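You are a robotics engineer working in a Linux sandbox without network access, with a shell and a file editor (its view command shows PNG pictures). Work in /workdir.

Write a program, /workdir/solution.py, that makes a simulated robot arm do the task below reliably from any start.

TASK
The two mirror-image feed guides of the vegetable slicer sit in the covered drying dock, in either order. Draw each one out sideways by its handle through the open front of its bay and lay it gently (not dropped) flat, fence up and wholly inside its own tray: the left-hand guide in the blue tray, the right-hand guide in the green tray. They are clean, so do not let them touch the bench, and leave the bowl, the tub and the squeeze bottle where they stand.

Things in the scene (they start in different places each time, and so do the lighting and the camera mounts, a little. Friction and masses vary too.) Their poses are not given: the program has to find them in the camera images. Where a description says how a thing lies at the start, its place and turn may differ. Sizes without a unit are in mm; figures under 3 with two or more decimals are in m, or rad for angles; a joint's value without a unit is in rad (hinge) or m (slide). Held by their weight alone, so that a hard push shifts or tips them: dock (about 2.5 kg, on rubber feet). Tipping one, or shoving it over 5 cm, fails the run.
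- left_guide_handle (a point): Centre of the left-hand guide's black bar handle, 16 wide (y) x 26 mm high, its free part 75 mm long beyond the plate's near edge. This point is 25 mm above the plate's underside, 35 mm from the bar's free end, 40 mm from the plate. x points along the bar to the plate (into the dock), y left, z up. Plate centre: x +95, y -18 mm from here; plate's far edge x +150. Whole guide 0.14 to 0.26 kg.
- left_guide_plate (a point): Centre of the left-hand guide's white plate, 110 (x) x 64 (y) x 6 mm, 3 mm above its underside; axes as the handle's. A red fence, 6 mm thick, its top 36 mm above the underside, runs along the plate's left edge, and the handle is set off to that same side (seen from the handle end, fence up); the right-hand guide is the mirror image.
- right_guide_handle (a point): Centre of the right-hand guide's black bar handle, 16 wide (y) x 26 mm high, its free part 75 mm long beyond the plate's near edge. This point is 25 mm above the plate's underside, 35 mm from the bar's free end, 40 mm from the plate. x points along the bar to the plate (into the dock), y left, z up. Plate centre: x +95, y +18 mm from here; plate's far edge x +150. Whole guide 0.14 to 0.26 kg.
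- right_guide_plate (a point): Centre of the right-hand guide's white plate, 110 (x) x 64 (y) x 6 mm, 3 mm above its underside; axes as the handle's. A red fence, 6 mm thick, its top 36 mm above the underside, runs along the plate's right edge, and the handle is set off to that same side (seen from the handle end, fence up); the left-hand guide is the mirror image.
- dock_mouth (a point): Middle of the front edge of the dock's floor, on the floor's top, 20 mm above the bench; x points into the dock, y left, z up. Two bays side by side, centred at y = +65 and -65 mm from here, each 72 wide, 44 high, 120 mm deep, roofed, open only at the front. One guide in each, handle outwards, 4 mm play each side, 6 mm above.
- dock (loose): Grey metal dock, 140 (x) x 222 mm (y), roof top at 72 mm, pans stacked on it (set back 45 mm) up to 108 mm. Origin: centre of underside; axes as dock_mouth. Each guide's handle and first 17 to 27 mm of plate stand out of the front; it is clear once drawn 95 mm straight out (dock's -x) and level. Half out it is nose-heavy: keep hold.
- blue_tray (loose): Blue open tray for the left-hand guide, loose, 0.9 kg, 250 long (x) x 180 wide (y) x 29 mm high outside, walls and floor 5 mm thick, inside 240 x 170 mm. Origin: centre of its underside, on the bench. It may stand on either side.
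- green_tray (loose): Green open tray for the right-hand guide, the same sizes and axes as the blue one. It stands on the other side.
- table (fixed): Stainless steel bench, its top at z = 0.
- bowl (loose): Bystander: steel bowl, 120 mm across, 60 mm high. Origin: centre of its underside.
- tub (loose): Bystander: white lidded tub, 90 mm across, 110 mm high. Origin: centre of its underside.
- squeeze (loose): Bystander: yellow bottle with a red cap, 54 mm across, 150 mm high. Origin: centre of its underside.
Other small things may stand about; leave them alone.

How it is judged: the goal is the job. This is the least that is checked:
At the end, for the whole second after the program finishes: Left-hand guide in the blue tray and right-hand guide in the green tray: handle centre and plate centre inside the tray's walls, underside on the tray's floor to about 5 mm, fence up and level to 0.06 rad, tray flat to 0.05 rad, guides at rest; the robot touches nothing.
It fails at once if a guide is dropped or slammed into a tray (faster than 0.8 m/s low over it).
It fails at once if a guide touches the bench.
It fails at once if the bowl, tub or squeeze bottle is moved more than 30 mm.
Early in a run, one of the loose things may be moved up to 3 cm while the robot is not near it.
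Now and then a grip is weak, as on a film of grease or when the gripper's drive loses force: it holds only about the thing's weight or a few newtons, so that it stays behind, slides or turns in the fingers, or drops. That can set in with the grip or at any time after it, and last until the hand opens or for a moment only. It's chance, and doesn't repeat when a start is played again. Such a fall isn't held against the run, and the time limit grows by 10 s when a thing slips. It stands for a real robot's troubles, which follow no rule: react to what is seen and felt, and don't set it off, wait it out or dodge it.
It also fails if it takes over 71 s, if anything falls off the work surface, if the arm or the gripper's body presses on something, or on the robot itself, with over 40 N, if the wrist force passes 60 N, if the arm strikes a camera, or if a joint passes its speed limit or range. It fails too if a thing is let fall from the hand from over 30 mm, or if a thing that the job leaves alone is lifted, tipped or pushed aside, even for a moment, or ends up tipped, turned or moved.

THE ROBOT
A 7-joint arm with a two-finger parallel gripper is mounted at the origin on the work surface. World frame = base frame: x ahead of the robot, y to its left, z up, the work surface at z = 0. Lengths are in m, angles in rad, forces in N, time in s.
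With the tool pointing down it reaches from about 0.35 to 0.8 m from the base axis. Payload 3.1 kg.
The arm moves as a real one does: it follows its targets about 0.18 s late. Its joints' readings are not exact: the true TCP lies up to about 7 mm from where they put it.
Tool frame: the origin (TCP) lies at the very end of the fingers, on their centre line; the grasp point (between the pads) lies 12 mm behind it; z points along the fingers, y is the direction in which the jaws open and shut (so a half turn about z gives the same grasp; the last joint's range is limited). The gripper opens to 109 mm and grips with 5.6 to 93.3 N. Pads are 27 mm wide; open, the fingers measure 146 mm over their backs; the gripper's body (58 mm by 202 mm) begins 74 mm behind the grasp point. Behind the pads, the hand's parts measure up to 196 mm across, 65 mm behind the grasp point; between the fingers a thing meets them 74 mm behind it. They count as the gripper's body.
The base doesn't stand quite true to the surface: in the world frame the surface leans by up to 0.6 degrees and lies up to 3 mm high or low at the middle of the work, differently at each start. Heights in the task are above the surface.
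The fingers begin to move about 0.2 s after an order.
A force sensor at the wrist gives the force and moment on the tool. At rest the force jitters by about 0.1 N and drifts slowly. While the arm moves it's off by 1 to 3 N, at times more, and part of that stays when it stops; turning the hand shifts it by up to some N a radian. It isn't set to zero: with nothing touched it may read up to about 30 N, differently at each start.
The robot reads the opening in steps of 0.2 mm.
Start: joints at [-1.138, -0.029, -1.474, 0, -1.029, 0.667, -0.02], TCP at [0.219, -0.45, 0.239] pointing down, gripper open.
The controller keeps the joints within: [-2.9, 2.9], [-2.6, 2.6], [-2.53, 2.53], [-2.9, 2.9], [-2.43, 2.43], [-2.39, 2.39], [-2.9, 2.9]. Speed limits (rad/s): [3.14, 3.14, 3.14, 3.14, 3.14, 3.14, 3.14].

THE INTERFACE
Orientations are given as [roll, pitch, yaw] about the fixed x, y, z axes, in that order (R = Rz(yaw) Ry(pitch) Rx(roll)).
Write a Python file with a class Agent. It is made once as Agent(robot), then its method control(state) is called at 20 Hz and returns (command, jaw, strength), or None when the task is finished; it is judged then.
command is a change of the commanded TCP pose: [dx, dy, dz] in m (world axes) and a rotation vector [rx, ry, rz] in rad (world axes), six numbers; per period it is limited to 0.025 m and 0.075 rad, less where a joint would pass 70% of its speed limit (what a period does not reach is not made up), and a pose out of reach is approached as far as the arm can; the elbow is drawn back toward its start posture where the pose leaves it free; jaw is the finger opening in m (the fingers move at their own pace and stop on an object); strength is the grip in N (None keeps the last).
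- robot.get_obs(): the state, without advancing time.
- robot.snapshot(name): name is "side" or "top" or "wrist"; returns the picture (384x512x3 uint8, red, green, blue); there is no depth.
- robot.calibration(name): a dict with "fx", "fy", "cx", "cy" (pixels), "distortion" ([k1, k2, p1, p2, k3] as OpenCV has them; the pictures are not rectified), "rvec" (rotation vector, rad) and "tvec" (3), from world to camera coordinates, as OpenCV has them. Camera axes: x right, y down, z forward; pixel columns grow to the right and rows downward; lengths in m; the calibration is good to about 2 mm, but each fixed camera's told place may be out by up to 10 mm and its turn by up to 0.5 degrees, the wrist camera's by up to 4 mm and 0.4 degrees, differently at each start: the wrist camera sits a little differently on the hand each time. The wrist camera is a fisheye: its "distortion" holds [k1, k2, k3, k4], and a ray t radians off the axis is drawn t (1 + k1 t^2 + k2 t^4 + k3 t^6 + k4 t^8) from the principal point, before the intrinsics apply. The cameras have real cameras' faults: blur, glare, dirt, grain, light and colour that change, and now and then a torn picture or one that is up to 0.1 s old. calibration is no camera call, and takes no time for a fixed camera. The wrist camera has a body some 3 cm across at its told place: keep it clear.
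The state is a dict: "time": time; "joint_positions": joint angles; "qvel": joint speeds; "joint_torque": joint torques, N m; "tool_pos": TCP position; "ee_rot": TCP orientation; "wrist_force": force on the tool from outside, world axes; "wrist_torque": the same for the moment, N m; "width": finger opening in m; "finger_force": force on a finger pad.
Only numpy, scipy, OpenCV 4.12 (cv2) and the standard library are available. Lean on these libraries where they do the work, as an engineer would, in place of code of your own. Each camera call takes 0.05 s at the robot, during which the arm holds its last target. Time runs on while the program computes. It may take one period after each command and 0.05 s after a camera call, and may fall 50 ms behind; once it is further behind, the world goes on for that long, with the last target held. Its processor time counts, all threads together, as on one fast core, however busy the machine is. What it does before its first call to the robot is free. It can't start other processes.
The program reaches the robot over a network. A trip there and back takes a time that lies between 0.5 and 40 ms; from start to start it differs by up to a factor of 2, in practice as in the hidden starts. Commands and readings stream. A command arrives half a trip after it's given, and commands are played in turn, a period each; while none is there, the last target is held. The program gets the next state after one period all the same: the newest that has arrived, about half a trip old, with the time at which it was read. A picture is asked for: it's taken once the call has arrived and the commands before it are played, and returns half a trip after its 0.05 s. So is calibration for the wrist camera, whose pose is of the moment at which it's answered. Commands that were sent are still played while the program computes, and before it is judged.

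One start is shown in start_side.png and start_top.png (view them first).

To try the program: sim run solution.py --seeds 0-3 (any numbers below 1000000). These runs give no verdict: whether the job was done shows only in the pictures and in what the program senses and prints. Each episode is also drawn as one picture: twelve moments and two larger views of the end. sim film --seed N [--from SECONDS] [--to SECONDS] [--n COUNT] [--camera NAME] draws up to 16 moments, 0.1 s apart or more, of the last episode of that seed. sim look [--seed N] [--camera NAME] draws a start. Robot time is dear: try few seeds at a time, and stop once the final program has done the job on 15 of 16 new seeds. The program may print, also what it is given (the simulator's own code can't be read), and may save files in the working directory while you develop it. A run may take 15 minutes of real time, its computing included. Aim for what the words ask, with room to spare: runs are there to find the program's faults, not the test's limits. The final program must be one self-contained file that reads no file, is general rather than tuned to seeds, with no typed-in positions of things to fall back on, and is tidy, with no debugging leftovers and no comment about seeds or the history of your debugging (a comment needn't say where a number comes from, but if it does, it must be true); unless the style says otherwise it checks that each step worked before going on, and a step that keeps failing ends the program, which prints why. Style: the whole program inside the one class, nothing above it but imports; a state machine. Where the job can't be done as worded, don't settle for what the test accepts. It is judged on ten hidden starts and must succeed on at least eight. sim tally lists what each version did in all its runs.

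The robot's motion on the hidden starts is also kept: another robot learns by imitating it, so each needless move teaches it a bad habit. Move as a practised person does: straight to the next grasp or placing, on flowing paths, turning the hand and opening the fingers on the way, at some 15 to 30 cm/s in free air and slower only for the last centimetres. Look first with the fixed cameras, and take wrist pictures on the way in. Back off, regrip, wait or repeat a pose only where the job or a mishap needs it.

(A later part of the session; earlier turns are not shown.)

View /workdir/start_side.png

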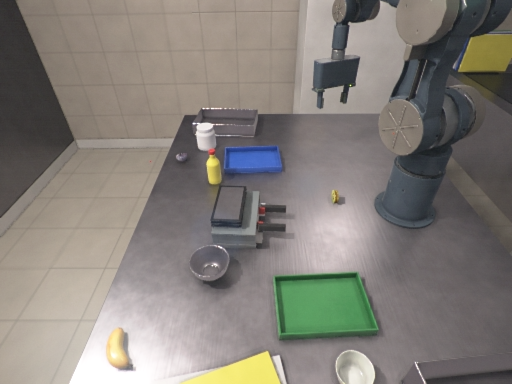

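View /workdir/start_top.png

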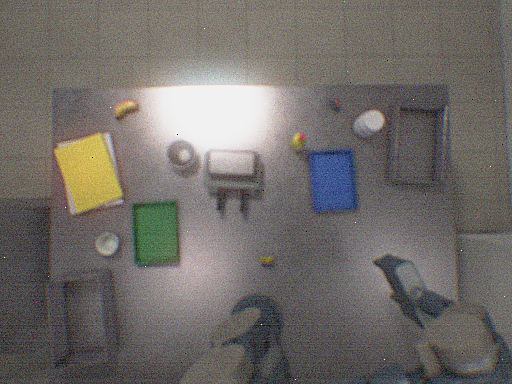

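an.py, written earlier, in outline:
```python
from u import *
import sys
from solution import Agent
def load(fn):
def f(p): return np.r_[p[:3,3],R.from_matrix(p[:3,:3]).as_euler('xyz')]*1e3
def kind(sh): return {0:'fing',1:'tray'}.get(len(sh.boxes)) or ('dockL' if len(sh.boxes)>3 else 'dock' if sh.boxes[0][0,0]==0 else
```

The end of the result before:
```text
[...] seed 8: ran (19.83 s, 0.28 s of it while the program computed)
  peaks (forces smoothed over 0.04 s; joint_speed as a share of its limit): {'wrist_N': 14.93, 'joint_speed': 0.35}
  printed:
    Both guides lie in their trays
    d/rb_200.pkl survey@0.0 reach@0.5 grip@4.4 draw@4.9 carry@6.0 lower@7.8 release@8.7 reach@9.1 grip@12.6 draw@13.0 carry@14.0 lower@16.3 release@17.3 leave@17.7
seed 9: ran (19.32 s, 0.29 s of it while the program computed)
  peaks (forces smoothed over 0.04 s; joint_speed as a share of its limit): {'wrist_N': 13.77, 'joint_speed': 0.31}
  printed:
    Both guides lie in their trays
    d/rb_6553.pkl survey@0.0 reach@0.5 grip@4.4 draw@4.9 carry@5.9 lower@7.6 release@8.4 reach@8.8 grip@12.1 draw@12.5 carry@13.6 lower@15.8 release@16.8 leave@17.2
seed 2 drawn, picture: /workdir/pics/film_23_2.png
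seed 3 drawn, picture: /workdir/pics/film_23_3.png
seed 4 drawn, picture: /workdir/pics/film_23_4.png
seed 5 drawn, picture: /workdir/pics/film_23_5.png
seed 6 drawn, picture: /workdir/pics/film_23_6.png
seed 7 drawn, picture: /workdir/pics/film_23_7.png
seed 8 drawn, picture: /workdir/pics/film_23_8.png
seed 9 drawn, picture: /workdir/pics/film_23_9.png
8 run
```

```bash
cd /workdir; cat > t4.py <<'E'
from an import *
import itertools
for fn in sorted(glob.glob('d/r%s_*.pkl'%sys.argv[1])):
  d=pickle.load(open(fn,'rb'));log=d['log'];print(fn)
  G=[(k,list(g)) for k,g in itertools.groupby(log,key=lambda l:l[0])]
  for j,(k,g) in enumerate(G):
    if k=='draw':
        pre=[l for l in G[j-1][1] if l[1]['width']>.019]+G[j-2][1][-5:];Rt=g[0][2][:3,:3]
        T0=np.mean([l[1]['wrist_torque'] for l in pre],0);F0=np.mean([l[1]['wrist_force'] for l in pre],0)
        print(' Ty',np.array([((l[1]['wrist_torque']-T0)@Rt)[1]*100 for l in g]).astype(int),'F',np.abs([(l[1]['wrist_force']-F0)@Rt for l in g]).max(0))
    if k=='lower':
        F0=g[0][1]['wrist_force'];gg=g[-5:]+G[j+1][1]
        print(' Fz',np.array([l[1]['wrist_force'][2]-F0[2] for l in gg]).round(),'z',np.array([l[1]['tool_pos'][2]*1e3 for l in gg[:6]]),'cmd %.1f'%min(l[2][2,3]*1e3 for l in gg))
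  print('  ',' '.join('%s:%s%.0f/%.2f'%(d['views'][i].sname[:3],kind(sh)[0],p[2,3]*1e3 if kind(sh)!='guide' else A.offset(g,p)[4]*1e3,sc) for i,sh,g,span,scr,p,sc in d['fits'] if kind(sh) in('dock','tray','guide')))
E
python3 t4.py b; python3 an.py d/rb_477.pkl l 7.6 9.1
```

```text
d/rb_14508.pkl
 Ty [  5   2  13  -3 -48 -18  -6  11  12  11  11  12  12  14  13  30  27   0  -1   8  17] F [3.  0.9 3.9]
 Fz [ 2.  1.  2.  4. 20. 22. 25. 22. 17. 14.  4.] z [24.  22.8 21.5 21.4 21.1 21.1] cmd 15.9
 Ty [  0   5   7  -8 -43 -21   1  13  12  11  11  12  13  14  14  31  28   0  -1  10] F [2.9 0.8 3.3]
 Fz [ 0.  1.  1.  1. 16. 20. 24. 23. 22. 19.  3.] z [26.8 25.8 25.  24.2 23.3 23.3] cmd 19.4
   rea:d0/0.47 rea:g0/0.58 rea:d3/0.56 rea:g0/0.64 gri:t-0/0.52 gri:t-0/0.61 dra:g-5/0.55 car:g-5/0.51 car:g-11/0.48 car:t3/0.78 car:g-16/0.71 car:t2/0.74 rel:g-6/0.71 rel:t-1/0.75 rea:d3/0.49 rea:g0/0.55 rea:d4/0.53 rea:g0/0.72 gri:t-0/0.61 gri:t-0/0.48 dra:g-2/0.57 car:g-14/0.47 car:g-21/0.37 car:t4/0.63 car:g-20/0.53 car:t2/0.59 rel:g0/0.60 rel:t4/0.65
d/rb_200.pkl
 Ty [  6   3  12  -6 -40 -18  -3  12  12  11  12  13  14  15  15  26  29   3   0   8  17] F [2.7 0.7 4.3]
 Fz [ 1.  1.  2.  3.  6. 14. 22. 19. 13.  9.  4.] z [24.4 23.7 23.3 22.8 22.1 22. ] cmd 17.8
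 Ty [  3   5   9  -5 -40 -15   1  12   9   8  10  10  11  13  27  23   0   0   7] F [2.6 1.3 3.5]
 Fz [ 2.  2.  2.  2.  6. 16. 15. 16. 15. 13.  4.] z [22.6 21.6 20.3 19.  18.6 18.5] cmd 14.5
   rea:d2/0.38 rea:g0/0.54 rea:d3/0.46 rea:g0/0.68 gri:t-0/0.59 gri:t-0/0.51 dra:g5/0.53 car:g-2/0.47 car:g-12/0.53 car:t3/0.77 car:g-20/0.65 car:t-0/0.72 rel:g1/0.68 rel:t1/0.73 rea:d-1/0.55 rea:g0/0.52 rea:d-1/0.51 rea:g0/0.66 gri:t-0/0.52 gri:t-0/0.53 dra:g-7/0.54 car:g1/0.39 car:g-45/0.39 car:t-1/0.54 car:g-29/0.56 car:t1/0.64 rel:g-4/0.60 rel:t1/0.67
d/rb_2976.pkl
 Ty [  2  -1   2 -13 -41 -10   2   9   5   4   7   8   9  10  21  20   0  -2   4] F [2.9 0.8 3.9]
 Fz [ 2.  2.  1.  3.  7.  4.  5. 13. 10.  6.  3.] z [35.3 30.9 27.  23.9 23.3 23.3] cmd 19.3
 Ty [  1  -5  -1 -18 -58 -27 -11   2  13  13  14  11  11  28  29   3   0   8  16] F [3.  0.6 4.9]
 Fz [ 1.  1.  1.  1. 10. 20. 23. 22. 20. 16.  3.] z [13.6 12.6 11.5 10.3  9.9  9.7] cmd 5.8
   rea:d-2/0.51 rea:g0/0.59 rea:d1/0.49 rea:g0/0.71 gri:t-0/0.61 gri:t-0/0.49 dra:g-12/0.66 car:g-49/0.59 car:g-45/0.61 car:t1/0.77 car:g-35/0.65 car:t-3/0.72 rel:g-15/0.69 rel:t-1/0.67 rea:d6/0.57 rea:g0/0.62 rea:d-6/0.48 rea:g-0/0.67 gri:t-0/0.56 gri:t-0/0.64 dra:g-17/0.57 car:g-63/0.49 car:g-57/0.53 car:t-5/0.67 car:g-57/0.63 car:t-8/0.62 rel:g-17/0.67 rel:t-6/0.74
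d/rb_3482.pkl
 Ty [ -1   0  -1 -10 -38 -12   2  12   9   9  10  11  13  12  13  29  25   0  -1   8  17] F [2.7 0.9 4.6]
 Fz [ 1.  1.  1.  2.  5. 19. 22. 18. 15. 12.  3.] z [27.8 27.2 26.5 25.4 25.1 24.9] cmd 20.5
 Ty [  1   3   0 -22 -43 -15  -2   9   9   7   9   9  10  11  27  22  -1  -1   5  13] F [3.1 0.7 4.5]
 Fz [ 1.  1.  2.  1.  6. 11. 19. 18. 17. 14.  3.] z [21.7 20.7 19.6 18.4 17.2 17.2] cmd 13.9
   rea:d2/0.55 rea:g-0/0.50 rea:d3/0.59 rea:g0/0.65 gri:t-0/0.64 gri:t-0/0.63 dra:g-5/0.63 car:g-14/0.54 car:g-4/0.60 car:t3/0.73 car:g-4/0.64 car:t4/0.81 rel:g-14/0.64 rel:t2/0.80 rea:d6/0.58 rea:g0/0.43 rea:d3/0.59 rea:g0/0.62 gri:t-0/0.54 gri:t-0/0.65 dra:g-21/0.56 car:g-35/0.65 car:g-39/0.59 car:t3/0.70 car:g-25/0.70 car:t-1/0.57 rel:g-8/0.69 rel:t-1/0.69
d/rb_477.pkl
 Ty [  5   3   8   1 -41 -18   0  12   9   6   9   9  11  11  23  28   0  -3   4] F [2.7 0.7 3.2]
 Fz [ 1.  2.  1.  1. 11. 20. 20. 19. 18. 16.  4.  2.] z [26.  25.5 24.7 23.6 23.  22.8] cmd 18.5
 Ty [  1   2   6   0 -47 -27  -5  14  15  13  13  14  14  17  16  29  36   5   0   9] F [2.7 1.  3.8]
 Fz [ 1.  1.  1.  1. 11. 22. 27. 25. 23. 20.  4.  3.] z [21.8 21.  20.  18.9 18.3 18.2] cmd 14.1
   rea:d-0/0.53 rea:g-0/0.60 rea:d2/0.53 rea:g0/0.67 gri:t-0/0.64 gri:t-0/0.68 dra:g1/0.63 car:g-10/0.52 car:g-8/0.59 car:t2/0.58 car:g-7/0.70 car:t3/0.74 rel:g-10/0.69 rel:t3/0.77 rea:d3/0.62 rea:g-0/0.61 rea:d2/0.61 rea:g-0/0.76 gri:t-0/0.45 gri:t-0/0.56 dra:g-11/0.65 car:g-14/0.66 car:g-32/0.65 car:t3/0.60 car:g-25/0.71 car:t-1/0.53 rel:g-6/0.70 rel:t-1/0.65
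d/rb_5876.pkl
 Ty [  5  -1   2 -16 -40 -12   1  11   9   8  10  11  11  11  11  24  24   1   0   6] F [2.8 1.4 4.1]
 Fz [ 1.  1.  1.  3.  9. 22. 27. 26. 22. 20.  3.] z [20.1 19.1 18.  16.7 16.7 16.6] cmd 12.3
 Ty [  3   2   0 -10 -41  -9   5   9   6   5   6   8  10   9  25  20  -1  -3   6] F [3.  0.6 3.9]
 Fz [ 2.  2.  2.  1.  7.  9. 19. 18. 16. 13.  3.] z [21.7 21.1 20.2 19.  17.9 17.9] cmd 14.3
   rea:d-2/0.47 rea:g0/0.62 rea:d-0/0.57 rea:g0/0.65 gri:t-0/0.52 gri:t-0/0.51 dra:g-8/0.63 car:g-55/0.60 car:t-0/0.69 car:g-19/0.71 car:t-3/0.70 rel:g-11/0.72 rel:t-2/0.73 rea:d-2/0.51 rea:g-0/0.46 rea:d-0/0.59 rea:g0/0.61 gri:t-0/0.69 gri:t-0/0.64 dra:g-24/0.56 car:g-12/0.53 car:g-39/0.62 car:t-1/0.59 car:g-35/0.68 car:t-2/0.67 rel:g-8/0.71 rel:t-1/0.74
d/rb_6553.pkl
 Ty [  1   1   3  -8 -49 -21  -6  11  11  10  11  11  12  13  13  29  24   0  -2   8] F [2.6 1.1 5.1]
 Fz [ 1.  1.  1.  3.  5. 15. 16. 17. 16. 14.  3.] z [27.3 24.7 23.1 22.2 21.7 21.4] cmd 17.9
 Ty [  6   4   6  -7 -42 -18   0  14  13  11  13  13  14  28  29   4   1   8  17] F [2.9 1.3 4.2]
 Fz [ 2.  2.  2.  1. 14. 14. 15. 17. 16. 14.  4.] z [24.4 23.7 22.6 21.3 20.4 20.4] cmd 16.5
   rea:d2/0.42 rea:g0/0.52 rea:d3/0.49 rea:g0/0.60 gri:t-0/0.52 gri:t-0/0.40 dra:g4/0.55 car:g-1/0.52 car:g-9/0.50 car:t2/0.62 car:g-16/0.60 car:t-1/0.67 rel:g-2/0.68 rel:t1/0.73 rea:d-1/0.52 rea:g-0/0.56 rea:d-1/0.52 rea:g-0/0.69 gri:t-0/0.49 gri:t-0/0.61 dra:g-22/0.58 car:g-46/0.57 car:g-36/0.61 car:t0/0.62 car:g-38/0.66 car:t2/0.59 rel:g-11/0.67 rel:t3/0.67
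d/rb_6659.pkl
 Ty [  5   5  10   0 -40 -17  -1  13  13  11  12  12  13  14  15  27  29   3   0   8  17] F [2.8 1.1 4.4]
 Fz [-0.  1.  1.  0. 18. 20. 24. 22. 20. 18.  2.] z [27.5 26.7 25.8 24.8 23.9 23.9] cmd 20.1
 Ty [  1   5   7  -4 -41 -14   1  11  10   8  10  10  12  12  12  24  25   1   0   6] F [2.6 0.7 3.7]
 Fz [ 1.  1.  1.  2. 15. 17. 20. 19. 19. 17.  3.] z [24.8 24.2 23.4 22.4 21.6 21.6] cmd 17.6
   rea:d3/0.43 rea:g0/0.49 rea:d4/0.50 rea:g0/0.61 gri:t-0/0.65 gri:t0/0.32 dra:g12/0.49 car:g1/0.42 car:t4/0.26 car:g5/0.57 car:t5/0.21 rel:g-2/0.64 rel:t5/0.24 rea:d1/0.49 rea:g-0/0.53 rea:d3/0.54 rea:g0/0.65 gri:t-0/0.51 gri:t-0/0.55 dra:g-3/0.49 car:g-26/0.39 car:g-24/0.34 car:t3/0.70 car:g-30/0.59 car:t2/0.58 rel:g1/0.57 rel:t3/0.66
7.61 carry [490.3 312.4  72.3] [-5.8 -3.7 14.7] F [0. 0. 0.] T [0. 0. 0.] 15.7 80.0
7.66 lower [490.4 313.6  67. ] [-5.7 -2.2 13.3] F [-1.  -0.8 -1.7] T [ 7.  16.6  0.7] 15.7 80.0
7.71 lower [490.6 314.1  63.6] [-5.6 -1.5 13.9] F [-2.6 -1.6 -1.7] T [15.1 29.7  1.6] 15.7 80.0
7.76 lower [492.1 314.9  61.5] [-4.1 -0.6 15.7] F [-2.4 -1.3 -0.6] T [14.1 20.3  1.1] 15.7 80.0
7.81 lower [494.  316.   59.5] [-2.1  0.5 17.6] F [-2.1 -1.8  0.1] T [17.3 17.6  1.1] 15.7 80.0
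7.86 lower [495.8 317.1  57.2] [-0.4  1.7 19.3] F [-1.8 -1.2  0.4] T [10.3 10.8  0.8] 15.7 80.0
7.91 lower [496.6 317.5  54. ] [ 0.4  2.1 20.1] F [-1.8 -1.2  0.6] T [ 9.8 11.   0.9] 15.7 80.0
7.96 lower [496.4 317.2  49.9] [ 0.3  1.8 19.9] F [-1.6 -1.3  0.2] T [14.6 15.2  0.4] 15.7 80.0
8.01 lower [495.7 316.7  45.2] [-0.4  1.4 17.6] F [-1.9 -1.2  0.2] T [14.3 21.3  0.8] 15.7 80.0
8.06 lower [495.2 316.3  40.6] [-0.9  0.9 14. ] F [-2.2 -1.3  0.1] T [15.7 22.4  1.7] 15.7 80.0
8.11 lower [495.2 316.   36.3] [-1.   0.7  9.8] F [-1.  -1.4  0.2] T [15.2 18.9  2. ] 15.7 80.0
8.16 lower [495.1 315.9  32.4] [-1.   0.5  6.9] F [-1.4 -1.5 -0.7] T [13.1 17.1  1.2] 15.7 80.0
8.21 lower [494.8 315.5  29.3] [-1.3  0.2  4.8] F [-2.  -1.5 -1.3] T [15.2 19.1  0.9] 15.7 80.0
8.26 lower [494.6 315.1  27.3] [-1.6 -0.2  3.8] F [-2.  -1.5 -1.4] T [17.5 23.1  0.9] 15.7 80.0
8.31 lower [494.9 315.3  26.4] [-1.2 -0.   3.8] F [-2.  -1.3 -1. ] T [16.7 22.9  0.8] 15.7 80.0
8.36 lower [495.8 315.8  26. ] [-0.3  0.5  4.4] F [-1.8 -1.3 -0.4] T [14.3 18.1  0.8] 15.7 80.0
8.41 lower [496.6 316.2  25.5] [0.5 0.9 5. ] F [-1.2 -1.2 -0. ] T [12.9 14.2  0.2] 15.7 80.0
8.46 lower [496.8 316.3  24.7] [0.6 1.  5.2] F [-1.  -1.3 -0.2] T [14.3 16.2  1.6] 15.7 80.0
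8.51 lower [496.5 316.1  23.6] [0.4 0.8 5. ] F [-1.6 -1.5 -0.4] T [14.9 18.2  1.1] 15.7 80.0
8.56 lower [496.4 316.1  23. ] [0. 0. 0.] F [-4.4 -2.4  8.8] T [22.2 38.8  0.2] 15.7 80.0
8.61 release [497.3 316.5  22.8] [ 0.9  0.5 -0.1] F [-4.1 -2.9 18.3] T [39.5 20.   6. ] 15.7 80.0
8.66 release [497.4 316.5  22.9] [ 0.9  0.5 -0.1] F [-5.1 -3.1 18.6] T [43.3 49.2  6.1] 15.7 80.0
8.71 release [497.3 316.5  22.9] [ 0.9  0.5 -0.1] F [-5.1 -3.5 17.5] T [50.1 57.1  6.9] 15.7 80.0
8.76 release [497.4 316.5  22.9] [ 0.9  0.5 -0.1] F [-5.5 -3.4 16.2] T [47.7 69.2  6.1] 15.7 80.0
8.81 release [497.4 316.5  22.9] [ 0.9  0.5 -0. ] F [-4.9 -3.7 13.8] T [50.3 59.6  6.5] 15.7 80.0
8.86 release [498.  316.9  22.6] [ 1.5  0.8 -0.3] F [-0.6 -1.1  1.9] T [12.6 -5.3  4.6] 17.9 0.0
8.91 release [497.  316.3  21.7] [ 0.6  0.3 -1.3] F [-1.8 -1.4  0.7] T [16.1  7.7  1.9] 25.3 0.0
8.96 reach [496.1 315.8  21.4] [-0.4 -0.3 -3. ] F [-3.2 -2.2  0.4] T [21.4 25.   1.3] 34.4 0.0
9.07 reach [497.3 316.5  22.5] [ 0.9  0.4 -5. ] F [-1.6 -1.5  1.7] T [15.3  8.2  1. ] 43.1 0.0
```

```bash
cd /workdir; python3 an.py d/rb_6659.pkl f | grep tray
```

View /workdir/a.png

```text
5 4.46 grip tray [ 355.4  278.9   -0.     0.     0.  -174.2] d [-12.8 -13.2  -0.    0.    0.  -24.2] 0.65
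6 4.46 grip tray [ 360.5  277.2    0.     0.     0.  -125.6] d [ -7.5 -14.1   0.    0.    0.   24.4] 0.32
8 6.90 carry tray [ 343.   272.5    3.5    0.     0.  -188.7] d [-11.1  -8.4  -0.6   0.    0.  -14.5] 0.26
9 7.26 carry tray [ 354.3  272.8    4.6   -0.     0.  -216.5] d [ -0.1  -6.1   0.5  -0.    0.  -42.3] 0.21
10 8.68 release tray [ 354.8  275.2    5.1   -0.    -0.  -201. ] d [ -0.   -3.7   1.   -0.   -0.  -26.8] 0.24
13 11.91 grip tray [ 402.8 -417.5   -0.    -0.    -0.    59.8] d [ 2.8  7.5 -0.  -0.  -0.  59.8] 0.51
14 11.91 grip tray [ 404.1 -425.7   -0.    -0.     0.    46.7] d [ 4.1 -0.7 -0.  -0.   0.  46.7] 0.55
17 15.26 carry tray [ 396.4 -423.8    3.    -0.    -0.    56.7] d [-7.2 -1.9  0.4 -0.  -0.   3.5] 0.70
18 15.57 carry tray [ 392.  -424.7    1.6   -0.    -0.    50.4] d [-4.4 -0.6 -1.4  0.   0.  -6.4] 0.58
19 16.99 release tray [ 391.9 -422.6    3.    -0.     0.    61.7] d [-0.   2.1  1.4 -0.   0.  11.4] 0.66
```

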